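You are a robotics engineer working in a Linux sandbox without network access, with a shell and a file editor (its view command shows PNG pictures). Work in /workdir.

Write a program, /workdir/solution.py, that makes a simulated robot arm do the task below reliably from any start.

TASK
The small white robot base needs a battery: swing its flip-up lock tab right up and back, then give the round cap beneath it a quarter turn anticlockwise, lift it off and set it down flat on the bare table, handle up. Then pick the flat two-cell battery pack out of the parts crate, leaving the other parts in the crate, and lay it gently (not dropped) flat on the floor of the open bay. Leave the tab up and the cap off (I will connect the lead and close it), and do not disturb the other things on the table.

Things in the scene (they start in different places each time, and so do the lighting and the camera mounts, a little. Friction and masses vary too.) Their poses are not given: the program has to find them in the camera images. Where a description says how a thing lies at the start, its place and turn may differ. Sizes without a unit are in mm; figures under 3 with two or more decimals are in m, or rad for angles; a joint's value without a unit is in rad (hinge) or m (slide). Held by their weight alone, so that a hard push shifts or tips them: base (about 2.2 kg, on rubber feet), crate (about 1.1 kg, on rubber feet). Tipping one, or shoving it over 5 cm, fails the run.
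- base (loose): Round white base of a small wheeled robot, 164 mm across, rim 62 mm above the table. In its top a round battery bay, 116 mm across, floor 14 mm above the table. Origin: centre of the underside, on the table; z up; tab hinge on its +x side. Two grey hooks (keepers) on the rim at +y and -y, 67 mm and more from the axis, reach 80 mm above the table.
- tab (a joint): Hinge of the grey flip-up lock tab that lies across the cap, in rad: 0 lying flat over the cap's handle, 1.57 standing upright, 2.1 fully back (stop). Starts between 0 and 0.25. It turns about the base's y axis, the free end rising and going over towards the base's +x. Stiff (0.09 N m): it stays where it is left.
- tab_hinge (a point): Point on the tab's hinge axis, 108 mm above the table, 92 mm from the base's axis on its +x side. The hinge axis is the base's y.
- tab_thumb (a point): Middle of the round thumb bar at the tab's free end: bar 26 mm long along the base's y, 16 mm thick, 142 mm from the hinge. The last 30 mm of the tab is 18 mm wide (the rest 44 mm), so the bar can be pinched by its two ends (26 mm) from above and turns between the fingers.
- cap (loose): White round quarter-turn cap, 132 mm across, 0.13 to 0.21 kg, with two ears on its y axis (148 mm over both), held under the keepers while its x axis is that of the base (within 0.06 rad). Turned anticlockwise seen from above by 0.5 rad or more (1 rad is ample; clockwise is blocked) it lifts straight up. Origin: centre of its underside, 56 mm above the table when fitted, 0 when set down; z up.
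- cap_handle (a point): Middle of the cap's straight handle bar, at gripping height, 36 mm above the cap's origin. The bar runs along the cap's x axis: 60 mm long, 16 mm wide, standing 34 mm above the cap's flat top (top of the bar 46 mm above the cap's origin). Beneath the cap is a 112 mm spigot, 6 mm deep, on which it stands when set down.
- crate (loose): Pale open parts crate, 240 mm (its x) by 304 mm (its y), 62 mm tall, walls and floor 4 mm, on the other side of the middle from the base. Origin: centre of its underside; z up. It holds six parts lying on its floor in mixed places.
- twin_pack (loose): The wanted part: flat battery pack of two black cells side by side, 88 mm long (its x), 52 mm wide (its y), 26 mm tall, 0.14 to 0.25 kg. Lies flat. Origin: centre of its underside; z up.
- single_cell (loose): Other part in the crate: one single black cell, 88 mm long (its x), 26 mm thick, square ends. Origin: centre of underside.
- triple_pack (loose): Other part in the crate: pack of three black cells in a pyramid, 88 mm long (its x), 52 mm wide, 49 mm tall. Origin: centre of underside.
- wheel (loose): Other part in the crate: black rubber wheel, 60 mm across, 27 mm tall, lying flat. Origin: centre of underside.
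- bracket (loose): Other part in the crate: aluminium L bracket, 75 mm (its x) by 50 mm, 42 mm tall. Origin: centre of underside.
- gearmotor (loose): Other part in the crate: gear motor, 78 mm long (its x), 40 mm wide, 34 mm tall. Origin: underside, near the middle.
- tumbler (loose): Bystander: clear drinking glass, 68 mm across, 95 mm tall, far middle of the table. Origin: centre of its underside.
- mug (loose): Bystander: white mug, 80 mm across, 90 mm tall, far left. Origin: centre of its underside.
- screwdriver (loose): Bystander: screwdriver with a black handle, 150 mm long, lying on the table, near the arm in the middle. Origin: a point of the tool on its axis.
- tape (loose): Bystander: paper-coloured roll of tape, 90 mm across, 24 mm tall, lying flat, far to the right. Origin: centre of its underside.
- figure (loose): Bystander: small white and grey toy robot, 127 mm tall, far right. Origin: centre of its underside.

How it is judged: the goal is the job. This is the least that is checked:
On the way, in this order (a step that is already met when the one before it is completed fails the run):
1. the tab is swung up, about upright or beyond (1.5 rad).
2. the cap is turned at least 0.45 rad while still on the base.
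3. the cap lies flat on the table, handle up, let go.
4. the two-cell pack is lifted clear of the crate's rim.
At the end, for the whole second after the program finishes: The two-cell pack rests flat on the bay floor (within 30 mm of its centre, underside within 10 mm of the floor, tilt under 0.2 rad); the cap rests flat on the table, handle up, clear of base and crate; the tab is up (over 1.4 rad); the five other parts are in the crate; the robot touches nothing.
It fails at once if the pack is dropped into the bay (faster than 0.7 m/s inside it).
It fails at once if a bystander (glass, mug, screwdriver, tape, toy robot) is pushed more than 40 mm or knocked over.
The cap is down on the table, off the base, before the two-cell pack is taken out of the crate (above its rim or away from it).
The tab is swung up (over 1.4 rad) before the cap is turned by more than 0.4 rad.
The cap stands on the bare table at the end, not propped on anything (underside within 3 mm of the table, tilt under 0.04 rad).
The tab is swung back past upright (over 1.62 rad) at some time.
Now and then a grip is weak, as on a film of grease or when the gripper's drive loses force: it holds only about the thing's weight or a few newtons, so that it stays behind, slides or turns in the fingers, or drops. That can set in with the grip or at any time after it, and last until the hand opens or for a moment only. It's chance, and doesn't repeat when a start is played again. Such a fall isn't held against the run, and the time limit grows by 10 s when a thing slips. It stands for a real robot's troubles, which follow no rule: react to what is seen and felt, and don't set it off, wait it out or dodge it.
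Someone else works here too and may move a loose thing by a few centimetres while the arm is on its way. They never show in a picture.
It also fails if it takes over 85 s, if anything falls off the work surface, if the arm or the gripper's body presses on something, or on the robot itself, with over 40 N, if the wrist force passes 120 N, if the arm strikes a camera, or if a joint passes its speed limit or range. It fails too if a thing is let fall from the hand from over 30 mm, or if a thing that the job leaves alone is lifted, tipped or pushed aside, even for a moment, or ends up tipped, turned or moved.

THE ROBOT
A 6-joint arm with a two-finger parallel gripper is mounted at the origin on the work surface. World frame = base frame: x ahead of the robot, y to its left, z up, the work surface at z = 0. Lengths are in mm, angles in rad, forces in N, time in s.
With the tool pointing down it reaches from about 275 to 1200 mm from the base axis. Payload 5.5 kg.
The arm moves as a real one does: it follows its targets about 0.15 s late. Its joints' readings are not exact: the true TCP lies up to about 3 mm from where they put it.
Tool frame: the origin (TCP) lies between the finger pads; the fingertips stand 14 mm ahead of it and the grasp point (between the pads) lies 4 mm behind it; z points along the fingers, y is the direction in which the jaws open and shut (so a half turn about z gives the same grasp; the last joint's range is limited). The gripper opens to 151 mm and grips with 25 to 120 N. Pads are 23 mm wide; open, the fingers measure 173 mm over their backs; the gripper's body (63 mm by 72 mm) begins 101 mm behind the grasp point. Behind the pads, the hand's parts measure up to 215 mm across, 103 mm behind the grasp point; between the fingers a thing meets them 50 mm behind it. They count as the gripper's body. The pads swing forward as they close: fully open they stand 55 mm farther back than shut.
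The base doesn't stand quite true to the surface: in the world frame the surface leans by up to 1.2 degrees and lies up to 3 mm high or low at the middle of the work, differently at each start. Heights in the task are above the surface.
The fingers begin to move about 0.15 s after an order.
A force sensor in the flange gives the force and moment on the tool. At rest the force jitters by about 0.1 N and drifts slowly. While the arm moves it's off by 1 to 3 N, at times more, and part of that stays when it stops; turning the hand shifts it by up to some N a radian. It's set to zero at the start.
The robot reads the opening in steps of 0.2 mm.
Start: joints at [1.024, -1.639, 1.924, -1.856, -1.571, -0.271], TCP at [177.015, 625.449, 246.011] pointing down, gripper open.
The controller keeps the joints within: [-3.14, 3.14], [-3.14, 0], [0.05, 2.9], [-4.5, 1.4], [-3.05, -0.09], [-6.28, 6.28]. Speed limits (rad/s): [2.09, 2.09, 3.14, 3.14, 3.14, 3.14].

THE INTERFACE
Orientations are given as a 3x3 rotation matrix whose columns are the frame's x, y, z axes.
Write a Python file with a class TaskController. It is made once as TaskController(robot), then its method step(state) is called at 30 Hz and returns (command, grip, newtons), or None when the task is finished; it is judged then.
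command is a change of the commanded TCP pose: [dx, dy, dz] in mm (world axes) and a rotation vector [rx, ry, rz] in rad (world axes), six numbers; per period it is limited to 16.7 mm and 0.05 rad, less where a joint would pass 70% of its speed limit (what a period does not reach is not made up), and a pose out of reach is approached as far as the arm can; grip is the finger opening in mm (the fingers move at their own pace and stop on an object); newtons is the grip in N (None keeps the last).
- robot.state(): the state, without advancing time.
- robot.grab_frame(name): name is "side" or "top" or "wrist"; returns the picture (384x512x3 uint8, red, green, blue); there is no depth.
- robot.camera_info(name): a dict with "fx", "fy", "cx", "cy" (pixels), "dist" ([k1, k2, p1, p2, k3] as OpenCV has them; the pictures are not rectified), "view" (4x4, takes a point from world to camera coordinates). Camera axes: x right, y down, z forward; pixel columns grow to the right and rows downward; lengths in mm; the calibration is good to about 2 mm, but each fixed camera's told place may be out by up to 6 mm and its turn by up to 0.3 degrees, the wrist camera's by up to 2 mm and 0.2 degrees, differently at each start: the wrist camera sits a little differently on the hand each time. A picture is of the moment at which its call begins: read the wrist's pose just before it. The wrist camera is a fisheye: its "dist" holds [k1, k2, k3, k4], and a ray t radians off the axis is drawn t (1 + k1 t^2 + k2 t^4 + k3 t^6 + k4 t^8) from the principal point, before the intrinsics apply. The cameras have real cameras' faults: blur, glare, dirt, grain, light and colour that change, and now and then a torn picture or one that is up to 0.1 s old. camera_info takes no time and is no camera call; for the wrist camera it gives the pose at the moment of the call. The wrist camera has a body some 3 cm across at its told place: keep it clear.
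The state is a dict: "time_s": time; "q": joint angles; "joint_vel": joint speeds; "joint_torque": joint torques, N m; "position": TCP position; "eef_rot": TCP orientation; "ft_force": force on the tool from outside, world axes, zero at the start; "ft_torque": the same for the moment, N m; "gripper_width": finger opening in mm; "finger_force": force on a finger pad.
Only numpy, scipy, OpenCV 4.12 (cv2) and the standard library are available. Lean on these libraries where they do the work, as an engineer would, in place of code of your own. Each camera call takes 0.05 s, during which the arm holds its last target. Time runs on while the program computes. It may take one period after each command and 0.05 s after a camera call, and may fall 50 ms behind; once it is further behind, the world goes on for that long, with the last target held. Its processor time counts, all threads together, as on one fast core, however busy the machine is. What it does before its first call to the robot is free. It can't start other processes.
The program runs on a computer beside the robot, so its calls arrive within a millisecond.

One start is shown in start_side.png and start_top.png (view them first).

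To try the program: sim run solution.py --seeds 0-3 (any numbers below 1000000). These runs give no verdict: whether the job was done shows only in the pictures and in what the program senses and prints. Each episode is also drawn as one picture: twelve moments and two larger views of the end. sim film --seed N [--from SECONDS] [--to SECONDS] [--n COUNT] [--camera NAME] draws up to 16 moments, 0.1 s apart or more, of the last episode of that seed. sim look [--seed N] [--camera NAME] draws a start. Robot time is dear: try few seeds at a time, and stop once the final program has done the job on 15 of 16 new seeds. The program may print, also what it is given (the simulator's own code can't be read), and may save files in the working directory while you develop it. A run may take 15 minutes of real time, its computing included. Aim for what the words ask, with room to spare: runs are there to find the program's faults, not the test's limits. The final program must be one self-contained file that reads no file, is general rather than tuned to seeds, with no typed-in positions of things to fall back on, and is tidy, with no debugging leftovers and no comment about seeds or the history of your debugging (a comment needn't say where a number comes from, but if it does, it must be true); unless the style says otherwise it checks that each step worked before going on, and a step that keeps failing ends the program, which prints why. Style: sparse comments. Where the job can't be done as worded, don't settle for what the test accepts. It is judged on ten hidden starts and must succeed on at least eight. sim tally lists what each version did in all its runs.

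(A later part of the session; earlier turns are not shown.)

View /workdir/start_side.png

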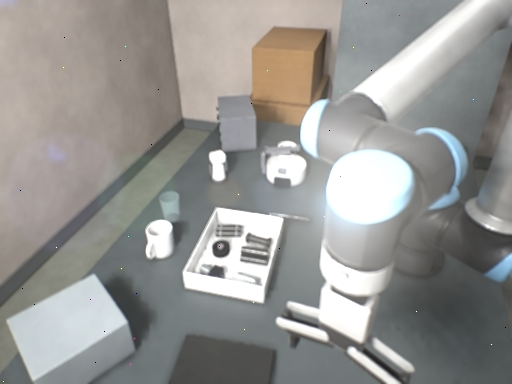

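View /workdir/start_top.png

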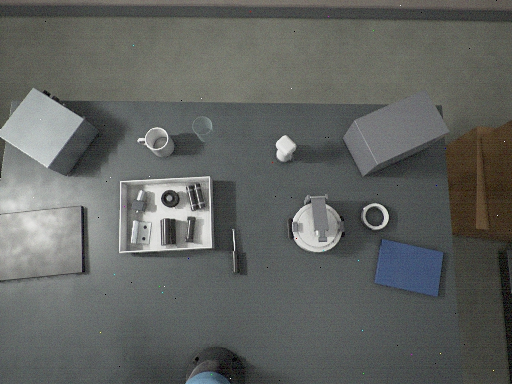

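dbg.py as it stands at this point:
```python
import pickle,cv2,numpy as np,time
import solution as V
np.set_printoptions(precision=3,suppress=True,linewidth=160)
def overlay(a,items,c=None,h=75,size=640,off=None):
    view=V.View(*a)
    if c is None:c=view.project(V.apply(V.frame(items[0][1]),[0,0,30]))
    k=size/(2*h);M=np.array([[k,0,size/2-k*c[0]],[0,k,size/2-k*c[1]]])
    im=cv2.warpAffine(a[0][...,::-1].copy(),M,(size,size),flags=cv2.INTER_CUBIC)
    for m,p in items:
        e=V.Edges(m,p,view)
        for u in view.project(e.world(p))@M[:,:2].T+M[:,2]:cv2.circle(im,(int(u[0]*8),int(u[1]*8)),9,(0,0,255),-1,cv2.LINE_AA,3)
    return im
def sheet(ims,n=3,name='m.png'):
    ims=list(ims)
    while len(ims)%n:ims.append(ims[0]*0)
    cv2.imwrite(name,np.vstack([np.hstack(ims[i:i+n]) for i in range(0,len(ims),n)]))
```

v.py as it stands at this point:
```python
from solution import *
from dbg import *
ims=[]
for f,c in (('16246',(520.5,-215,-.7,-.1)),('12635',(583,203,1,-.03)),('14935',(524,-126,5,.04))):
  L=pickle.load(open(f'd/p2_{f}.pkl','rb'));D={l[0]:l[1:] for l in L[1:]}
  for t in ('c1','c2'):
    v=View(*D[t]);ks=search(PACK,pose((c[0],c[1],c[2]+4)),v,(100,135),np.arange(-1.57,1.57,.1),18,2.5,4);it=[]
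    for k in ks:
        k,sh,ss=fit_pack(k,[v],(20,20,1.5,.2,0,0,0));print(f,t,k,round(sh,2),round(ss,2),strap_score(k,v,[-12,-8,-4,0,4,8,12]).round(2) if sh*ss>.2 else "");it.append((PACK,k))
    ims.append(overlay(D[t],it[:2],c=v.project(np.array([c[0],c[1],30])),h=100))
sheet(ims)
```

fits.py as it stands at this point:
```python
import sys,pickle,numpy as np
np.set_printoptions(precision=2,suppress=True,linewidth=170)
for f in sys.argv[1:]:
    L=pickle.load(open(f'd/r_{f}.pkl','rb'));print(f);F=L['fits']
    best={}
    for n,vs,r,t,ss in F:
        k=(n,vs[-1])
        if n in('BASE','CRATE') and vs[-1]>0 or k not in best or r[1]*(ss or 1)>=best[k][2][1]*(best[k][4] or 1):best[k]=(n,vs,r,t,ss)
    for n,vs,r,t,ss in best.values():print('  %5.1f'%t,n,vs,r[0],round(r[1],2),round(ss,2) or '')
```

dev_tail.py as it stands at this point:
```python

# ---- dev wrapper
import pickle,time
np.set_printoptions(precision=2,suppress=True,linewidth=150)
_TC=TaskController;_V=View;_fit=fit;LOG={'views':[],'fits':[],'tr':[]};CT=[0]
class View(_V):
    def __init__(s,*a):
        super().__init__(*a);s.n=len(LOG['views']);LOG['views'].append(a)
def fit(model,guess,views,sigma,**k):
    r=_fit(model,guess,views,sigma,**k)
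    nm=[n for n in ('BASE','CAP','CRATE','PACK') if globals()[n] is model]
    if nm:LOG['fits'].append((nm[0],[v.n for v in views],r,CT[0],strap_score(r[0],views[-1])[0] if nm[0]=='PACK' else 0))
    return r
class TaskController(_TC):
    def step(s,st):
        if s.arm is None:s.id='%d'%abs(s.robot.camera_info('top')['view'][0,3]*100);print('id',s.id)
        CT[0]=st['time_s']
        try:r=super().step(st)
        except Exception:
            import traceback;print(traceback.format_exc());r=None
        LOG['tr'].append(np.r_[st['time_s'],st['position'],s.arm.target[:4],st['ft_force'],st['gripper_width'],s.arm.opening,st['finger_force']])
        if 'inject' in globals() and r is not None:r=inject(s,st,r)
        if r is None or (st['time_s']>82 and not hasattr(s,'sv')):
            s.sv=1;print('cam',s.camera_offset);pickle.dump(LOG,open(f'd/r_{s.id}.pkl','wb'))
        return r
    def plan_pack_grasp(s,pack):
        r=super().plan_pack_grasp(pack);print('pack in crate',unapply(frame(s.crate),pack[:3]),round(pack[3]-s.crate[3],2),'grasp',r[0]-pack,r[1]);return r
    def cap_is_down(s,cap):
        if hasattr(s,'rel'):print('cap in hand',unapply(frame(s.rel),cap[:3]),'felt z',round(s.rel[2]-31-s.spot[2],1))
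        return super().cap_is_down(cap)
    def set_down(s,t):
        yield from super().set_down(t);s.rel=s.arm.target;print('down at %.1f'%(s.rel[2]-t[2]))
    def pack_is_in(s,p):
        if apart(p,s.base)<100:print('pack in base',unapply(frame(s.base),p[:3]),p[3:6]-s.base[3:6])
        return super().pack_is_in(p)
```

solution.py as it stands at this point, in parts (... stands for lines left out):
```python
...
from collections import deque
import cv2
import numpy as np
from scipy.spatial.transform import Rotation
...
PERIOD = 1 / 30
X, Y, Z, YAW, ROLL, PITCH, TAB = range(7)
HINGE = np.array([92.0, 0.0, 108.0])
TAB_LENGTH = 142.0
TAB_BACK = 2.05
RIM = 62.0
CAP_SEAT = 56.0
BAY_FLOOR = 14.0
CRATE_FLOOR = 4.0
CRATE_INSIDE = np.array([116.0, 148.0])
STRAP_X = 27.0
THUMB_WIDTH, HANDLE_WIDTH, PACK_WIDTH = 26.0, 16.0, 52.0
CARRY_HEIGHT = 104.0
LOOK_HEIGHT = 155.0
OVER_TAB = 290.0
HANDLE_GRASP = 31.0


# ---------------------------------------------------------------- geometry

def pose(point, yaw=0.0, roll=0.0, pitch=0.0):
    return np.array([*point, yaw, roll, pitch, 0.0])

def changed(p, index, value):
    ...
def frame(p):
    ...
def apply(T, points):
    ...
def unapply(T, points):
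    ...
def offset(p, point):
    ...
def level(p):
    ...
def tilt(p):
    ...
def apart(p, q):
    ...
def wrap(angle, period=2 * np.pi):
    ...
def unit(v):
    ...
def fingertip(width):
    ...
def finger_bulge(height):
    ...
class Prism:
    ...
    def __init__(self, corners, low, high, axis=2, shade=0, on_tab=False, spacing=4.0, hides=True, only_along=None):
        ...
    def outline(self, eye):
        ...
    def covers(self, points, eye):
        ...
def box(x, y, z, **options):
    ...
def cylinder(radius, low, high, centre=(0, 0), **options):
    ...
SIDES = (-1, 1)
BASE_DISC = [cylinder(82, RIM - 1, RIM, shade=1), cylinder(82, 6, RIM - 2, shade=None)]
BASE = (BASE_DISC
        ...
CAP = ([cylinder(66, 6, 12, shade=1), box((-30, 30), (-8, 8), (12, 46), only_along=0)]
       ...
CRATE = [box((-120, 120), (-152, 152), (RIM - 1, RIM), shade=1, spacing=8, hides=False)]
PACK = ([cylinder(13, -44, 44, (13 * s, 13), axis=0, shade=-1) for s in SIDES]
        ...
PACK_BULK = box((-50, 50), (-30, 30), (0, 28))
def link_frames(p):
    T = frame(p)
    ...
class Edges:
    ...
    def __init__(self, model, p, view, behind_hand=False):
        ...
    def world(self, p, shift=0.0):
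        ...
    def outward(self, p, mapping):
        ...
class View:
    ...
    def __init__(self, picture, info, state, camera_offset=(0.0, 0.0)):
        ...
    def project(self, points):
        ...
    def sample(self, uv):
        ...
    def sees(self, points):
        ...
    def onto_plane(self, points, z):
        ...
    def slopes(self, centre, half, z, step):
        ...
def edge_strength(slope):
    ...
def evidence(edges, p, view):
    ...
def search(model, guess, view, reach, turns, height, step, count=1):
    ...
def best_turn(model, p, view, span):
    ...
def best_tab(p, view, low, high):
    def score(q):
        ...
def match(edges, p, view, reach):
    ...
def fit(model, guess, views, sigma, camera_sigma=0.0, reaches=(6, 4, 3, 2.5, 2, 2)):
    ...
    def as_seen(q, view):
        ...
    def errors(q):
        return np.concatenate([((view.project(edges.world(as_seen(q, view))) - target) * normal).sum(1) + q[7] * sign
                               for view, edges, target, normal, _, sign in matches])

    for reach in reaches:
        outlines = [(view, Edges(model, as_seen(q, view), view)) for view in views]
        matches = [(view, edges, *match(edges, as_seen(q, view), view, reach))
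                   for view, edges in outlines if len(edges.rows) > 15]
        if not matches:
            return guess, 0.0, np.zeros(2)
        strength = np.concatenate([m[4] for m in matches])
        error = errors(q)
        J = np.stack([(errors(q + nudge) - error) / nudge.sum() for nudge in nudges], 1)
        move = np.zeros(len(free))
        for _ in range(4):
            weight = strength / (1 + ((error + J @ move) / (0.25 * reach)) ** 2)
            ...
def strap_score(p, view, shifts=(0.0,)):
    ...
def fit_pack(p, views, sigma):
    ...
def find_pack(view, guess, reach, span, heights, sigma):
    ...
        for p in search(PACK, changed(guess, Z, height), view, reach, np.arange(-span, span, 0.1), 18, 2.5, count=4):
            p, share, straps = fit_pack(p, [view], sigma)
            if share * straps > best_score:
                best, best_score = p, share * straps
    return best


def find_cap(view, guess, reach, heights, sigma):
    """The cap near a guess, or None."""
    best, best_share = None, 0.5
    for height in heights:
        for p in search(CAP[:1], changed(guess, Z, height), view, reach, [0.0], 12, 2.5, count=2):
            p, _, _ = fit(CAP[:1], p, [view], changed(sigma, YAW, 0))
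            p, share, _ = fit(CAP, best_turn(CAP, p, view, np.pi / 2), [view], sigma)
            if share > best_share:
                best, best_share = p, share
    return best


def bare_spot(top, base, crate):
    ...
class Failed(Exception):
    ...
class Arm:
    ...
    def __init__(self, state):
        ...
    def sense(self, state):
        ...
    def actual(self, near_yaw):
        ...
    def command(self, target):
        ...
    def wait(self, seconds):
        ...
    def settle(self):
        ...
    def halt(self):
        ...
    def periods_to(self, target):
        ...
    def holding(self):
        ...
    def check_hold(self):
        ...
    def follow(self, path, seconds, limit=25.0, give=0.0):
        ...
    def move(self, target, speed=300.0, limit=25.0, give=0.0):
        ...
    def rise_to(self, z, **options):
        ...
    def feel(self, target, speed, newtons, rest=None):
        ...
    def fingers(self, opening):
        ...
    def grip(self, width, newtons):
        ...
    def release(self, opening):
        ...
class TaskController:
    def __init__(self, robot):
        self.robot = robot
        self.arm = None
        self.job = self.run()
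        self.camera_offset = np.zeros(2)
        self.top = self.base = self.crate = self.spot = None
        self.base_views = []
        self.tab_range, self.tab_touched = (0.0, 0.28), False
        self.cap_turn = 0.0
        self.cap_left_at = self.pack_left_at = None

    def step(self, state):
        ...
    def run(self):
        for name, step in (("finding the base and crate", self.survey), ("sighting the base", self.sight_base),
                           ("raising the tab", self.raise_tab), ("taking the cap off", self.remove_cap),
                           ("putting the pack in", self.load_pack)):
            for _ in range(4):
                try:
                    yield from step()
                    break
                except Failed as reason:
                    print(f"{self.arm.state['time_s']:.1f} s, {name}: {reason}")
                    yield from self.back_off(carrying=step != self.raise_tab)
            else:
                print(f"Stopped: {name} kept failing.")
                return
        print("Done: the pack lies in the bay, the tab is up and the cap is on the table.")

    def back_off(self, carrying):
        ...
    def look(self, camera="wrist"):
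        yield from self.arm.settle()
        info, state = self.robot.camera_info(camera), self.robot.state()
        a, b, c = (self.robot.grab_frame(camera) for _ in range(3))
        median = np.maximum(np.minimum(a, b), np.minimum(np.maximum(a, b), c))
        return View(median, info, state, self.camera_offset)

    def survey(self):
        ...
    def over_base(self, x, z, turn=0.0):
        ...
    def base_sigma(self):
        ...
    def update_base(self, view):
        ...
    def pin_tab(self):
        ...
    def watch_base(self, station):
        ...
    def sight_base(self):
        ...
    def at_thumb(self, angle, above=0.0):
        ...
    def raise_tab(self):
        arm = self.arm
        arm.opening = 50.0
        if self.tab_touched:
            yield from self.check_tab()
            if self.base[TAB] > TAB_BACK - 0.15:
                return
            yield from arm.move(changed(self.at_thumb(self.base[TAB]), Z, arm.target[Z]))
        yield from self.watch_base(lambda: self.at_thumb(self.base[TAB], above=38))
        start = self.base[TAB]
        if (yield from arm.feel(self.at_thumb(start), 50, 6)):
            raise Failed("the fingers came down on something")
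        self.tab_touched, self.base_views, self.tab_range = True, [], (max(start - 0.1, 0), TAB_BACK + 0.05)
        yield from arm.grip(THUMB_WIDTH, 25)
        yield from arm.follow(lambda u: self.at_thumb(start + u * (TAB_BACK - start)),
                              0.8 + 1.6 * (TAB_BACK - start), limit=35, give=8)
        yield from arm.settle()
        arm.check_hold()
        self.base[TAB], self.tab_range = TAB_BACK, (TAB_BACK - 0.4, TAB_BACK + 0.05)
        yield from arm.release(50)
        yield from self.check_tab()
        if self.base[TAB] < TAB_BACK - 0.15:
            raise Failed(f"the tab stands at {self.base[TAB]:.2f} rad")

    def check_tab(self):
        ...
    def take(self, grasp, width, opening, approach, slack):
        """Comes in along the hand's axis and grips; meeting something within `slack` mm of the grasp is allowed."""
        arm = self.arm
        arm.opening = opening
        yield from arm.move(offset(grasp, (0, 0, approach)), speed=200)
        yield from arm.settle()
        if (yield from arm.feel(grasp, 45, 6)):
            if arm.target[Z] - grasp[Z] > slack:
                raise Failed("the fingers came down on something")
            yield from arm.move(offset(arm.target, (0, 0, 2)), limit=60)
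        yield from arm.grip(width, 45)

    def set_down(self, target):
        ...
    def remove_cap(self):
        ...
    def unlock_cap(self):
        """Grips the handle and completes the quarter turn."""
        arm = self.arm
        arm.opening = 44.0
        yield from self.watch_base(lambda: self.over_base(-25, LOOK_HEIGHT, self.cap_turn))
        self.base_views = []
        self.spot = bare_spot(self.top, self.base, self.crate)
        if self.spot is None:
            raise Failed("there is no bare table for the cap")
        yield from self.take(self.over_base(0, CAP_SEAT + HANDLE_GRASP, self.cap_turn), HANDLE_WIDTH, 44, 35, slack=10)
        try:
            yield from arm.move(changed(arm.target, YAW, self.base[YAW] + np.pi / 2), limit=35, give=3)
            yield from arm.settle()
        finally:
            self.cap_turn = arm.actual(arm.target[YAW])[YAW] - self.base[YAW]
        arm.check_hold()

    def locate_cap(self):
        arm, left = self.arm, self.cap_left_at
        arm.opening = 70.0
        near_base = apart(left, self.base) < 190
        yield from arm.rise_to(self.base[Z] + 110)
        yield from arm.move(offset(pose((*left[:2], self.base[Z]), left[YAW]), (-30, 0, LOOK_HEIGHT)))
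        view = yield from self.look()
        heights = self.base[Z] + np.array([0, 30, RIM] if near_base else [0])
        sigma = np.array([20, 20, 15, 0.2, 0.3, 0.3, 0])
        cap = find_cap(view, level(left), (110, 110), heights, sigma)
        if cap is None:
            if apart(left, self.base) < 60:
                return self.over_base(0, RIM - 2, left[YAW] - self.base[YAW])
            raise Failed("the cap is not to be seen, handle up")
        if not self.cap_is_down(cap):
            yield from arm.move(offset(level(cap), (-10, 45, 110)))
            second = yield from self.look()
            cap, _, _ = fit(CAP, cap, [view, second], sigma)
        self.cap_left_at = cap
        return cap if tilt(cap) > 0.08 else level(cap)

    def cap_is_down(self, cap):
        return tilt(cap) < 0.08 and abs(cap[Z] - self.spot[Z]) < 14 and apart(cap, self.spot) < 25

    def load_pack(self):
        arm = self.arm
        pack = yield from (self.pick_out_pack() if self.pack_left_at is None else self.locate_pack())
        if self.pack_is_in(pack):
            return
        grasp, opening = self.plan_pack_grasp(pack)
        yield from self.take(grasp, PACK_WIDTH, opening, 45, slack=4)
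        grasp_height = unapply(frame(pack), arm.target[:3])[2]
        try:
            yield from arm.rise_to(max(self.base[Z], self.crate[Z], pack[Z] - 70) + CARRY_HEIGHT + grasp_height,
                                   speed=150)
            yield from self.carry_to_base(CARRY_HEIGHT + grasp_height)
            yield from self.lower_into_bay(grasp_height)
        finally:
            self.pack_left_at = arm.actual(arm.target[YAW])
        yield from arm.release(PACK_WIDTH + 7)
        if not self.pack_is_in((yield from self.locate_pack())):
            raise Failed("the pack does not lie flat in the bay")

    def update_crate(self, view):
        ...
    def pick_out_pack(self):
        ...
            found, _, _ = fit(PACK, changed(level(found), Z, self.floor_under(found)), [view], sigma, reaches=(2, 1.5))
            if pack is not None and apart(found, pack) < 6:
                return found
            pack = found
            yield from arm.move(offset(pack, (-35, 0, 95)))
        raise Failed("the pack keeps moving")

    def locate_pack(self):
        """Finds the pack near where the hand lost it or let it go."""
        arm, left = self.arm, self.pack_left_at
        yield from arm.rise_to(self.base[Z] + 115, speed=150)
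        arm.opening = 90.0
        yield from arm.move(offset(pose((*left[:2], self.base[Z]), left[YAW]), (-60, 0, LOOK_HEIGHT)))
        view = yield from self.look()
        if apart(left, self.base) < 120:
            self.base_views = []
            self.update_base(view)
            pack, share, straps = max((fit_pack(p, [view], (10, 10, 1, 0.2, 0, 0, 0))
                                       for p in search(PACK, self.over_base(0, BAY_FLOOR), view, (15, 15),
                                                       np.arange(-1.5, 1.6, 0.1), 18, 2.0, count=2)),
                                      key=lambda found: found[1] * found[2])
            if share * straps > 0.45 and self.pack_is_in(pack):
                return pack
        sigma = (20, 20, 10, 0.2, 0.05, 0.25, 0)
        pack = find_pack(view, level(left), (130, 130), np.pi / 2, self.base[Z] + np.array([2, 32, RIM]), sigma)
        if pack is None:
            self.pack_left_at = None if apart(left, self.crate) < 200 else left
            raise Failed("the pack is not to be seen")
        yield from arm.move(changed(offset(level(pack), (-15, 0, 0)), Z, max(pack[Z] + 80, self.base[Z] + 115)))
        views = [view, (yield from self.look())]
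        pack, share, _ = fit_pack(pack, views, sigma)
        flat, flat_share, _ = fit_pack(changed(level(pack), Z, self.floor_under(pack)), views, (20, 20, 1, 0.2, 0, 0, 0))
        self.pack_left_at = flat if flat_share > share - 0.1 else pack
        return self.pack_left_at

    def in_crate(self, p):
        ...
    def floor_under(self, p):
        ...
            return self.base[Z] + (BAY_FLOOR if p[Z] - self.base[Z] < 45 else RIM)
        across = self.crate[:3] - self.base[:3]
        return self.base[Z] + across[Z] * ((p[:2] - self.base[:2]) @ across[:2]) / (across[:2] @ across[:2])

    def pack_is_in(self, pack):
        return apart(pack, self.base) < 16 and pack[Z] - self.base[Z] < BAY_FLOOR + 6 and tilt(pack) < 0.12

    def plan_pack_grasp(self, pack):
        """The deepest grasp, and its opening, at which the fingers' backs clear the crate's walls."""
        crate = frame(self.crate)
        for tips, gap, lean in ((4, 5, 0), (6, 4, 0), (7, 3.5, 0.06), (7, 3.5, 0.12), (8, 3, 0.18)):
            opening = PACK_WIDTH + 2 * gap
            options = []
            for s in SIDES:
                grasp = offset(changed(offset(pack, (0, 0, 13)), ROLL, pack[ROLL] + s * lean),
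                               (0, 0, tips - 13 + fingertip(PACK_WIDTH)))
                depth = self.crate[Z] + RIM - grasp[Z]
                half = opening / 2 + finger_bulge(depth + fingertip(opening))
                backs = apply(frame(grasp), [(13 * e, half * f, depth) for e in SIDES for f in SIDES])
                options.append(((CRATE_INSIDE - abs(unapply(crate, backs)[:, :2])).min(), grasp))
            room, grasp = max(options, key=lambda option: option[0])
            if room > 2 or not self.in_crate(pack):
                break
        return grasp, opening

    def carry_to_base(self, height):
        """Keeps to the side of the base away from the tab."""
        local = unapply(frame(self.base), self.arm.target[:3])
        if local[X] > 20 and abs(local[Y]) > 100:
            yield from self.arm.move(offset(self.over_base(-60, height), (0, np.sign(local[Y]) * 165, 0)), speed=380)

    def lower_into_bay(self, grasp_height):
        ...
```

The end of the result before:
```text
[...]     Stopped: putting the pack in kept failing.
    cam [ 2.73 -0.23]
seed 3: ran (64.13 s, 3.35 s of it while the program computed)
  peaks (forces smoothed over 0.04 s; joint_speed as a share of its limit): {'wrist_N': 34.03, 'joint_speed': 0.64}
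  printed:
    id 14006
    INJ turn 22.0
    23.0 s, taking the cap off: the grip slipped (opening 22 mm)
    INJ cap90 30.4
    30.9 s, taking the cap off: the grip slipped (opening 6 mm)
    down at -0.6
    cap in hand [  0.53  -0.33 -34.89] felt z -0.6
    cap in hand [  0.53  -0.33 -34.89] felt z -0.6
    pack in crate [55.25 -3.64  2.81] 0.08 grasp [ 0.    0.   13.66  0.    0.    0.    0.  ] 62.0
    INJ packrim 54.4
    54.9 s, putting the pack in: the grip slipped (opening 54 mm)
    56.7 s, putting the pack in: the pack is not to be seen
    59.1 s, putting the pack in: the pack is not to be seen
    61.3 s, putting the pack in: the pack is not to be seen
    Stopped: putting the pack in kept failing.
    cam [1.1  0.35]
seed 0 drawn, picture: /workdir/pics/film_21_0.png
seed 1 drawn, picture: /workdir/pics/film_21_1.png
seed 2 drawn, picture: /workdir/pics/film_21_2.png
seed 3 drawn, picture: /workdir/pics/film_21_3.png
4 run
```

```bash
cd /workdir; python3 fits.py 14935 12635 16246 14006 | grep -v CRATE; cat > ov.py <<'E'
import sys
from dbg import *
ims=[]
for a in sys.argv[1:]:
    f,ns=a.split(':');L=pickle.load(open(f'd/r_{f}.pkl','rb'))
    for n in map(int,ns.split(',')):
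        n%=len(L['views']);best={}
        for nm,vs,r,t,ss in L['fits']:
            if vs[-1]==n and nm in('CAP','PACK'):
                k=(len(vs),r[1]*(ss or 1))
                if nm not in best or k>=best[nm][0]:best[nm]=(k,r[0])
        im=overlay(L['views'][n],[(getattr(V,k),b[1]) for k,b in best.items()],c=(264,170),h=85,size=480);cv2.putText(im,f'{f}:{n}',(5,20),0,.6,(0,255,255));ims.append(im)
sheet(ims,4)
E
```

```text
14935
    0.1 BASE [0] [517.89 357.22   0.    -0.48   0.     0.     0.21] 0.78 
    2.7 BASE [1] [512.07 349.48   7.97  -0.49   0.01   0.01   0.22] 0.72 
    3.9 BASE [1, 2] [511.5  350.39   7.68  -0.49   0.02   0.01   0.26] 0.76 
    6.2 BASE [1, 2, 3] [512.58 352.77   9.71  -0.49   0.02   0.01   0.22] 0.76 
    7.0 BASE [2, 3, 4] [512.29 352.95   8.91  -0.49   0.02   0.01   2.05] 0.81 
   15.3 BASE [5] [513.51 352.7   13.11  -0.5    0.01   0.     2.01] 0.86 
   16.5 BASE [5, 6] [513.11 352.21  11.8   -0.5    0.01   0.     2.01] 0.81 
   24.8 CAP [7] [532.68 340.9   81.3    1.22   0.51  -0.08   0.  ] 0.39 
   34.8 CAP [8] [292.78 318.01   9.2    1.09   0.     0.     0.  ] 0.85 
   37.1 PACK [9] [ 581.95 -125.39    8.16    0.05    0.01   -0.      0.  ] 1.0 0.84
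   38.4 PACK [10] [ 581.5  -124.5     7.37    0.05   -0.     -0.      0.  ] 0.97 0.84
   46.3 PACK [11] [406.87 210.82   4.16  -0.46   0.01  -0.03   0.  ] 0.86 0.84
   47.9 PACK [11, 12] [406.55 210.99   9.28  -0.46   0.     0.     0.  ] 0.82 0.81
   53.2 BASE [13] [512.66 351.62   9.48  -0.5    0.01   0.     2.02] 0.77 
   54.2 BASE [13, 14] [512.81 351.64   9.48  -0.5    0.01  -0.     2.03] 0.79 
   59.5 BASE [15] [513.07 351.8   11.47  -0.5    0.01  -0.     2.05] 0.87 
   59.5 PACK [15] [511.65 350.31  25.43  -0.51   0.     0.     0.  ] 0.68 0.85
12635
    0.1 BASE [0] [ 562.94 -313.8     0.      0.44    0.      0.      0.06] 0.89 
    3.9 BASE [1] [ 568.69 -324.24    1.24    0.43    0.01    0.01    0.01] 0.86 
    5.2 BASE [1, 2] [ 569.11 -324.32    1.66    0.44    0.      0.01    0.  ] 0.87 
    7.4 BASE [1, 2, 3] [ 568.3  -326.96    1.94    0.44    0.      0.01    0.  ] 0.88 
    8.4 BASE [2, 3, 4] [ 568.56 -327.05    2.45    0.44    0.      0.01   -0.01] 0.92 
   15.9 BASE [5] [ 568.92 -327.14    2.27    0.44    0.      0.01    1.  ] 0.88 
   17.4 BASE [5, 6] [ 568.78 -326.84    1.54    0.44    0.      0.01    2.05] 0.85 
   24.5 BASE [7] [ 569.05 -327.28    2.34    0.44    0.      0.01    2.02] 0.9 
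   25.8 BASE [7, 8] [ 543.43 -297.12    1.64    0.59    0.      0.01    2.01] 0.9 
   35.0 CAP [9] [ 337.06 -362.65    5.67    2.01    0.02    0.01    0.  ] 0.95 
   35.9 CAP [9, 10] [ 336.98 -362.7     5.59    2.01    0.01    0.01    0.  ] 0.95 
   45.2 CAP [11] [ 260.51 -378.51    7.25    2.      0.03    0.      0.  ] 0.98 
   48.3 PACK [12] [639.5  198.66   3.59  -0.09   0.     0.     0.  ] 0.97 0.85
   49.8 PACK [13] [638.98 199.22   3.69  -0.08  -0.     0.     0.  ] 0.96 0.87
   57.0 BASE [14] [ 568.21 -327.37    0.45    0.43   -0.      0.01    2.01] 0.77 
   58.0 BASE [14, 15] [ 568.05 -326.88    1.26    0.44   -0.      0.01    2.02] 0.83 
   63.0 BASE [16] [ 568.58 -327.12    0.87    0.44   -0.      0.01    2.03] 0.91 
   63.0 PACK [16] [ 568.25 -327.4    14.71    0.43    0.      0.      0.  ] 0.93 0.9
16246
    0.1 BASE [0] [503.07 275.95   0.    -0.42   0.     0.     0.12] 0.85 
    2.9 BASE [1] [498.89 268.84   3.56  -0.42   0.01  -0.     0.14] 0.74 
    4.1 BASE [1, 2] [497.81 269.81   3.01  -0.42   0.02  -0.     0.18] 0.76 
    6.3 BASE [1, 2, 3] [523.54 247.64   3.78  -0.42   0.02  -0.     0.18] 0.78 
    7.2 BASE [4] [498.2  272.57   4.46  -0.42   0.02  -0.     0.14] 0.9 
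    7.7 BASE [4, 5] [498.42 272.75   4.69  -0.42   0.02  -0.01   2.05] 0.88 
   16.3 BASE [6] [498.62 273.02   5.69  -0.43   0.01   0.     2.04] 0.81 
   17.5 BASE [6, 7] [498.68 272.81   6.06  -0.43   0.01  -0.     2.04] 0.82 
   26.4 CAP [8] [298.38 348.35   5.99   0.1    0.01   0.     0.  ] 0.98 
   28.3 CAP [8, 9] [297.99 348.47   7.48   0.1    0.01   0.01   0.  ] 0.94 
   38.0 CAP [10] [278.76 317.55   5.65   0.1    0.01   0.01   0.  ] 1.0 
   40.6 PACK [11] [ 568.38 -322.98    2.5    -0.09    0.      0.      0.  ] 0.96 0.77
   42.1 PACK [12] [ 569.46 -322.16    2.24   -0.08    0.     -0.      0.  ] 0.9 0.87
   48.3 PACK [13] [ 581.86 -288.33   22.18    0.1     0.     -0.03    0.  ] 0.71 0.7
   49.7 PACK [13, 14] [ 580.18 -287.66   21.35    0.1     0.01    0.02    0.  ] 0.71 0.45
   54.9 PACK [15] [ 580.47 -298.28   -3.02    0.12    0.01    0.02    0.  ] 0.97 0.9
   56.4 PACK [15, 16] [ 581.3  -297.61    4.16    0.12    0.      0.      0.  ] 0.95 0.83
   60.0 PACK [17] [ 580.82 -298.28   -3.42    0.11    0.      0.      0.  ] 0.96 0.89
   61.5 PACK [17, 18] [ 580.74 -297.69    0.15    0.12    0.01   -0.      0.  ] 0.94 0.84
14006
    0.1 BASE [0] [ 535.1  -327.83    0.      0.08    0.      0.      0.09] 0.79 
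    4.0 BASE [1] [ 537.16 -324.55   -2.51    0.07    0.     -0.01    0.07] 0.77 
    5.2 BASE [1, 2] [ 538.11 -324.68   -3.15    0.07    0.01   -0.02    0.03] 0.78 
    7.5 BASE [1, 2, 3] [ 538.08 -325.81   -3.19    0.07    0.01   -0.02    0.03] 0.81 
    8.4 BASE [2, 3, 4] [ 538.35 -325.92   -2.51    0.07    0.     -0.03    2.05] 0.84 
   17.2 BASE [5] [ 537.81 -325.95   -2.69    0.07    0.     -0.01    2.01] 0.83 
   18.4 BASE [5, 6] [ 538.09 -325.82   -3.08    0.07   -0.     -0.02    2.02] 0.78 
   25.1 BASE [7] [ 536.93 -325.47   -2.39    0.07   -0.     -0.01    1.99] 0.83 
   32.7 CAP [8] [ 375.13 -367.02   -4.56    1.69   -0.04    0.01    0.  ] 0.89 
   33.7 CAP [8, 9] [ 375.19 -367.25   -6.39    1.69   -0.04    0.03    0.  ] 0.92 
   43.7 CAP [10] [ 305.16 -392.79   -6.85    1.68   -0.03    0.03    0.  ] 0.96 
   46.6 PACK [11] [592.56 164.36   5.21   0.     0.     0.     0.  ] 0.98 0.91
   48.0 PACK [12] [592.27 165.15   3.6   -0.     0.    -0.01   0.  ] 1.0 0.9
   54.6 BASE [13] [ 537.38 -326.1    -2.7     0.07   -0.     -0.01    1.98] 0.79 
   56.7 BASE [14] [ 537.61 -327.07   -1.75    0.07   -0.     -0.01    2.  ] 0.8 
   56.7 PACK [14] [ 553.97 -323.79   12.29   -0.11    0.      0.      0.  ] 0.19 
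   59.1 BASE [15] [ 537.25 -327.03   -0.99    0.07   -0.     -0.01    1.97] 0.75 
   59.1 PACK [15] [ 540.42 -437.17    0.8    -0.01    0.     -0.17    0.  ] 0.34 
   61.3 BASE [16] [ 537.42 -327.11   -1.6     0.06   -0.01   -0.01    2.  ] 0.77 
   61.3 PACK [16] [ 491.34 -420.64   61.17   -0.57    0.     -0.02    0.  ] 0.45
```

```bash
cd /workdir; python3 ov.py 14935:7,11 16246:8,13,14,15,16,18 14006:8,13,14,16; sim film --seed 3 --from 54.2 --to 57 --n 8 --camera side
```

View /workdir/m.png

View /workdir/pics/film_21_3.png

```text
picture: /workdir/pics/part_1_3.png
```

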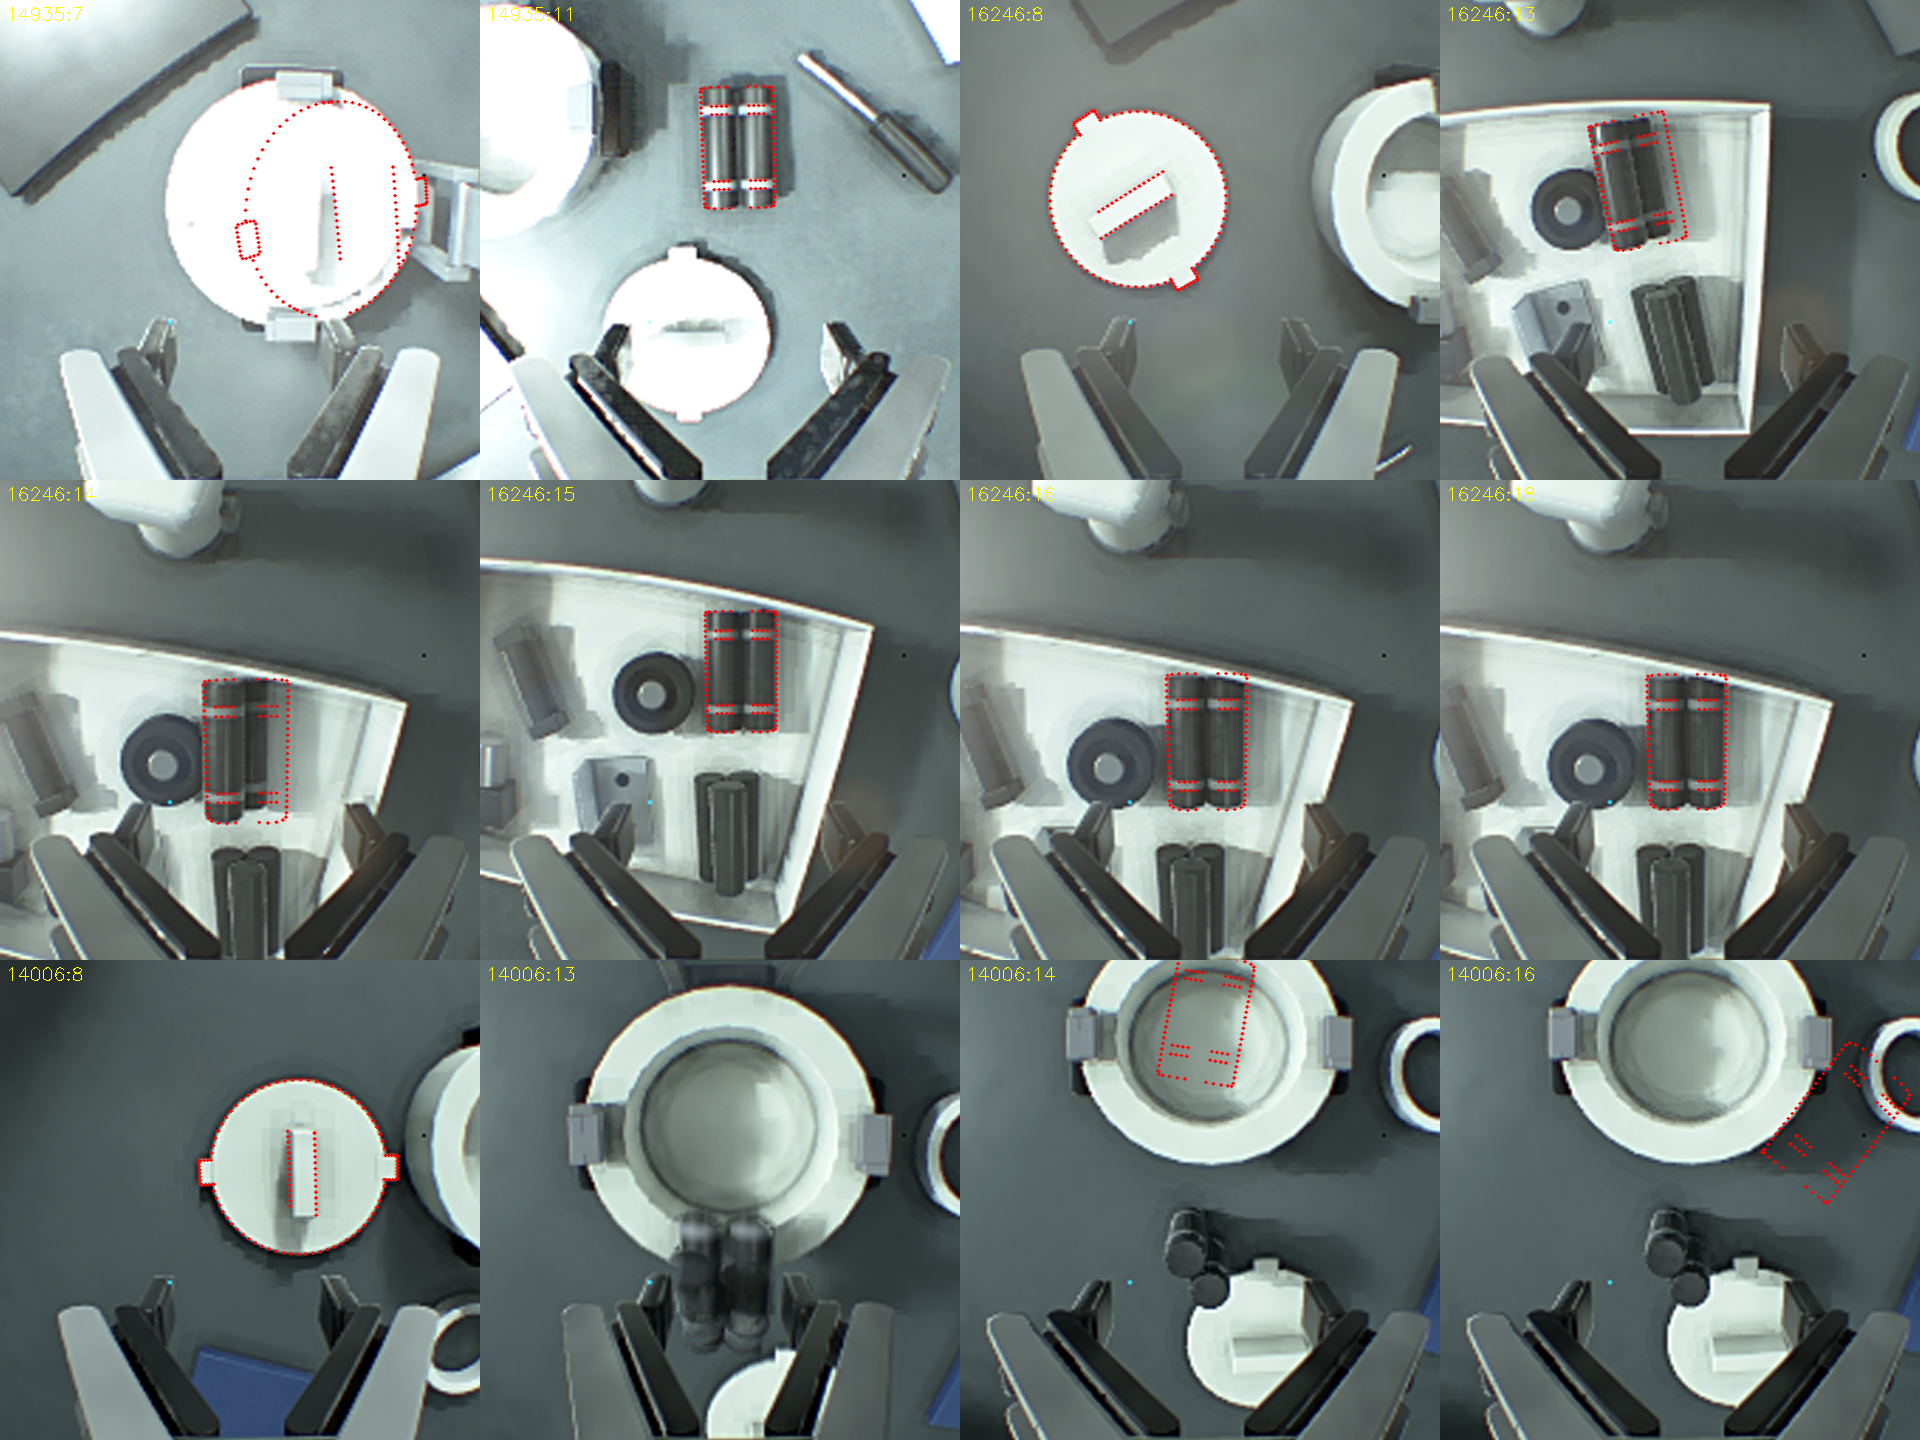

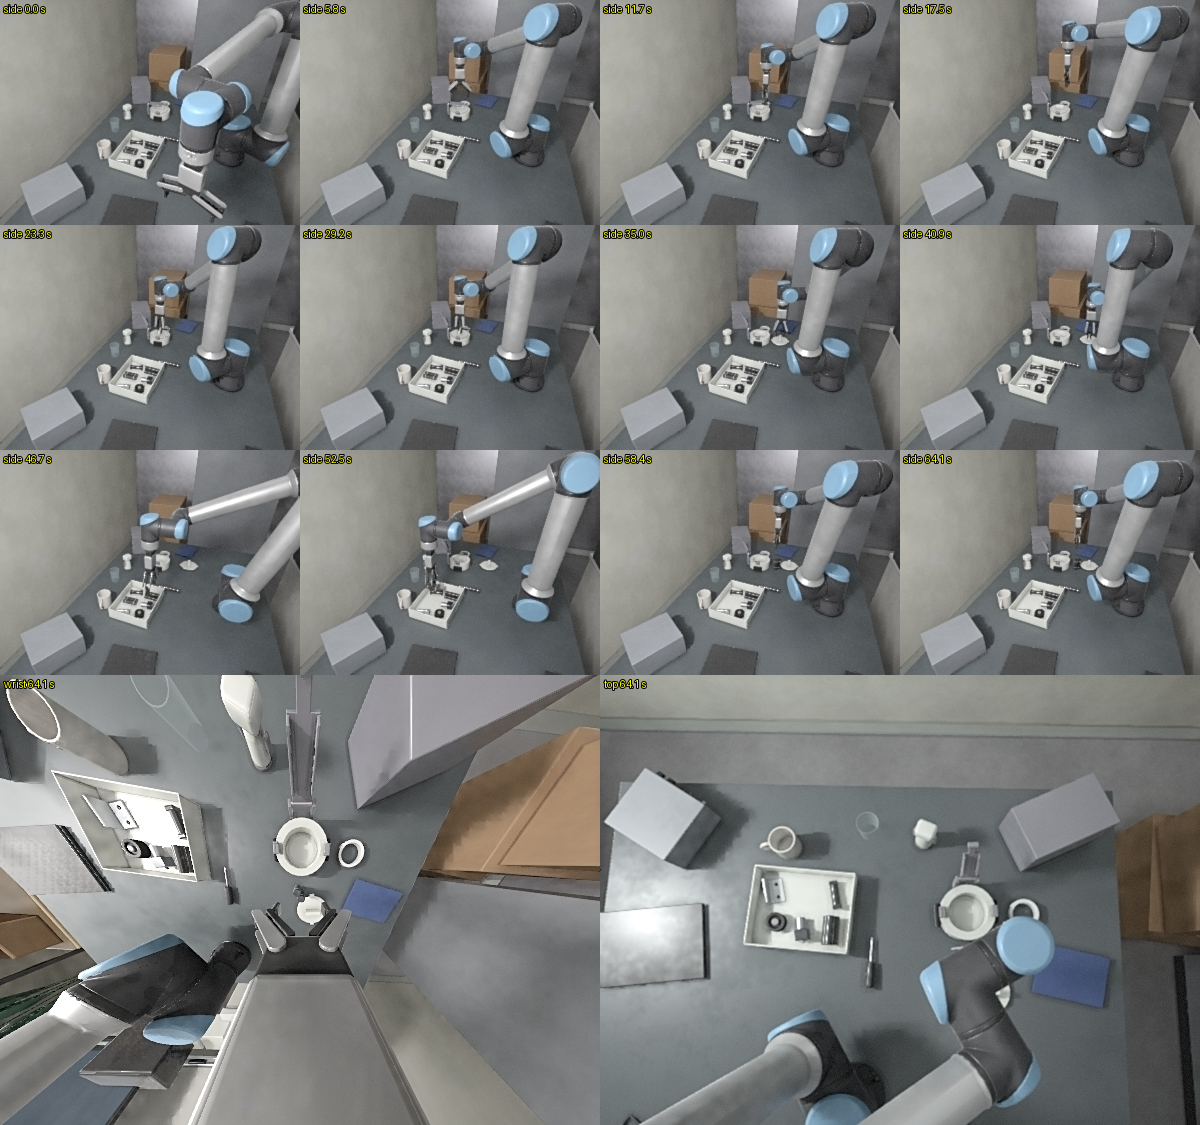

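```bash
cd /workdir; cat > e4.py <<'E'
exec(open('ed.py').read())
rep("best, best_share = None, 0.5","best, best_share = None, 0.6")
rep('''def find_cap(''','''def finger_place(pack, view):
    """Where along the pack the fingers' way down is clearest of dark parts; the middle unless that is blocked."""
    def brightness(xs, ys, z):
        return view.sample(view.project(apply(frame(pack), [[(x, y, z) for y in ys] for x in xs])))

    beside = np.outer(SIDES, np.arange(30, 45, 2)).ravel()
    cells = np.median(brightness(range(-20, 21, 4), range(-22, 23, 2), 22))
    floor = np.percentile(brightness(range(-40, 41, 4), beside, 0), 85)
    return min((0, -9, 9, -18, 18), key=lambda x: 0.006 * abs(x) + np.mean(
        brightness(x + np.arange(-14, 15, 2), beside, 14) < cells + 0.3 * (floor - cells)))


def find_cap(''')
rep("OVER_TAB = 290.0\n","OVER_TAB = 290.0\nSEARCHES = ((-45, LOOK_HEIGHT, 130), (-150, 240, 230))  # hand's setback, its height, reach of the search\n")
rep("for _ in range(4):\n                try:","for _ in range(5):\n                try:")
rep("        return View(median, info, state, self.camera_offset)","        self.view = View(median, info, state, self.camera_offset)\n        return self.view")
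rep("self.top = self.base = self.crate = self.spot = None","self.top = self.view = self.base = self.crate = self.spot = None")
rep("arm.feel(grasp, 45, 6)","arm.feel(grasp, 25, 5)")
rep("arm.feel(self.at_thumb(start), 50, 6)","arm.feel(self.at_thumb(start), 35, 6)")
rep("HANDLE_WIDTH, 44, 35, slack=10","HANDLE_WIDTH, 44, 32, slack=10")
between("    def locate_cap","    def cap_is_down",'''    def look_near(self, place, setback, height):
        yield from self.arm.rise_to(self.base[Z] + 115, speed=150)
        self.arm.opening = 90.0
        yield from self.arm.move(offset(changed(level(place), Z, self.base[Z]), (setback, 0, height)))
        return (yield from self.look())

    def locate_cap(self):
        """Finds the cap near where the hand lost it or let it go."""
        left, sigma = self.cap_left_at, np.array([20, 20, 15, 0.2, 0.3, 0.3, 0])
        heights = self.base[Z] + np.array([0, 30, RIM] if apart(left, self.base) < 190 else [0])
        for setback, height, reach in SEARCHES:
            view = yield from self.look_near(left, setback, height)
            cap = find_cap(view, level(left), (reach, reach), heights, sigma)
            if cap is not None:
                break
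            if apart(left, self.base) < 15:
                # White on white shows little outline; a cap that slid straight down is back on its seat.
                return self.over_base(0, CAP_SEAT + 2, left[YAW] - self.base[YAW])
        else:
            raise Failed("the cap is not to be seen, handle up")
        if not self.cap_is_down(cap):
            yield from self.arm.move(offset(level(cap), (-10, 45, 110)))
            cap, _, _ = fit(CAP, cap, [view, (yield from self.look())], sigma)
        self.cap_left_at = cap
        return cap if tilt(cap) > 0.08 else level(cap)

''')
between("        grasp, opening = self.plan_pack_grasp(pack)","        finally:\n            self.pack_left_at",'''        grasp, opening = self.plan_pack_grasp(pack, finger_place(pack, self.view))
        yield from self.take(grasp, PACK_WIDTH, opening, 45, slack=4)
        hold = unapply(frame(pack), arm.target[:3]) * (1, 0, 1)
        try:
            yield from arm.rise_to(max(self.base[Z], self.crate[Z], pack[Z] - 70) + CARRY_HEIGHT + hold[Z], speed=180)
            yield from self.carry_to_base(hold)
            yield from self.lower_into_bay(hold)
''')
between("    def locate_pack","        yield from arm.move(changed(offset(level(pack), (-15",'''    def pack_in_bay(self, view):
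        """The pack's pose if it is seen lying flat on the bay floor, else None."""
        self.base_views = []
        self.update_base(view)
        turns = np.arange(-np.pi / 2, np.pi / 2, 0.1)
        for p in search(PACK, self.over_base(0, BAY_FLOOR), view, (15, 15), turns, 18, 2.0, count=2):
            pack, share, straps = fit_pack(p, [view], (10, 10, 1, 0.2, 0, 0, 0))
            if share * straps > 0.42 and self.pack_is_in(pack):
                return pack
        return None

    def locate_pack(self):
        """Finds the pack near where the hand lost it or let it go."""
        arm, left, sigma = self.arm, self.pack_left_at, (20, 20, 10, 0.2, 0.05, 0.25, 0)
        for setback, height, reach in SEARCHES:
            view = yield from self.look_near(left, setback, height)
            if apart(left, self.base) < 100 and (pack := self.pack_in_bay(view)) is not None:
                return pack
            pack = find_pack(view, level(left), (reach, reach), np.pi / 2, self.base[Z] + np.array([2, 32, RIM]), sigma)
            if pack is not None:
                break
        else:
            self.pack_left_at = None if apart(left, self.crate) < 200 else left
            raise Failed("the pack is not to be seen lying down")
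''')
rep("def plan_pack_grasp(self, pack):","def plan_pack_grasp(self, pack, along):")
rep('''"""The deepest grasp, and its opening, at which the fingers' backs clear the crate's walls."""''','''"""The deepest, straightest grasp at which the fingers' backs clear the crate's walls, and its opening."""''')
rep("        for tips, gap, lean in ((4, 5, 0), (6, 4, 0), (7, 3.5, 0.06), (7, 3.5, 0.12), (8, 3, 0.18)):",
"        styles = ((4, 5, 0), (7, 3.5, 0), (7, 3.5, 0.06), (7, 3.5, 0.12), (8, 3, 0.18))\n        for tips, gap, lean in styles[1:] if along else styles:")
rep("offset(pack, (0, 0, 13))","offset(pack, (along, 0, 13))")
i=s.index("    def carry_to_base")
s=s[:i]+'''    def check_base_holding(self, hold):
        view = yield from self.look()
        self.arm.check_hold()
        view.held_pack = offset(self.arm.target, -hold)
        self.base_views = []
        return self.update_base(view)

    def carry_to_base(self, hold):
        """Stops over the table beside the base, clear of the tab, to see where the base is now."""
        local = unapply(frame(self.base), self.arm.target[:3])
        if np.hypot(local[X], local[Y]) > 190:
            beside = offset(self.over_base(-70, CARRY_HEIGHT + hold[Z]), (0, np.sign(local[Y]) * 160, 0))
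            yield from self.arm.move(beside, speed=380)
            yield from self.check_base_holding(hold)

    def lower_into_bay(self, hold):
        """Starts afresh if the base has moved or the pack meets the rim."""
        arm = self.arm
        for _ in range(4):
            yield from arm.move(self.over_base(hold[X], CARRY_HEIGHT + hold[Z]))
            if (yield from self.check_base_holding(hold)):
                continue
            yield from arm.move(self.over_base(hold[X], RIM + 18 + hold[Z]))
            yield from arm.settle()
            floor = self.over_base(hold[X], BAY_FLOOR + hold[Z])
            yield from self.set_down(floor)
            if arm.target[Z] - floor[Z] < 24:
                return
            yield from arm.rise_to(self.base[Z] + CARRY_HEIGHT + hold[Z], speed=150, limit=60)
        raise Failed("the pack does not go into the bay")
'''
rep('''        self.base_views = []
        return self.update_base(view)''','''        return self.update_base(view)''')
rep('''        local = unapply(frame(self.base), self.arm.target[:3])
        if np.hypot''','''        self.base_views = []
        local = unapply(frame(self.base), self.arm.target[:3])
        if np.hypot''')
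rep('''                return
            yield from arm.rise_to(self.base[Z] + CARRY''','''                return
            self.base_views = []
            yield from arm.rise_to(self.base[Z] + CARRY''')
open('solution.py','w').write(s)
E
python3 e4.py; sed -i 's/def plan_pack_grasp(s,pack):/def plan_pack_grasp(s,pack,along):/; s/super().plan_pack_grasp(pack);print(/super().plan_pack_grasp(pack,along);print("along",along,/' dev_tail.py
cat > v.py <<'E'
from solution import *
import pickle,glob
for f in glob.glob('d/r_*.pkl'):
    L=pickle.load(open(f,'rb'));best={}
    for nm,vs,r,t,ss in L['fits']:
        if nm=='PACK' and ss*r[1]>.55:best[vs[-1]]=r[0]
    print(f,[(n,finger_place(p,View(*L['views'][n]))) for n,p in best.items()])
E
python3 v.py
```

```text
d/r_12635.pkl [(12, 0), (13, 0), (16, 0)]
d/r_16310.pkl [(8, 0), (9, 0), (12, 0)]
d/r_14006.pkl [(11, 0), (12, 0)]
d/r_14520.pkl [(8, 0), (9, 9), (12, 0)]
d/r_17609.pkl [(8, 0), (9, 0), (12, 0)]
d/r_16246.pkl [(11, 0), (12, 0), (15, 18), (16, 18), (17, 18), (18, 18)]
d/r_14935.pkl [(9, 0), (10, 0), (11, 0), (12, 0), (15, 0)]
d/r_13989.pkl [(8, 0), (9, 0), (12, 0)]
d/r_14211.pkl [(8, 0), (9, 0), (12, 0)]
```

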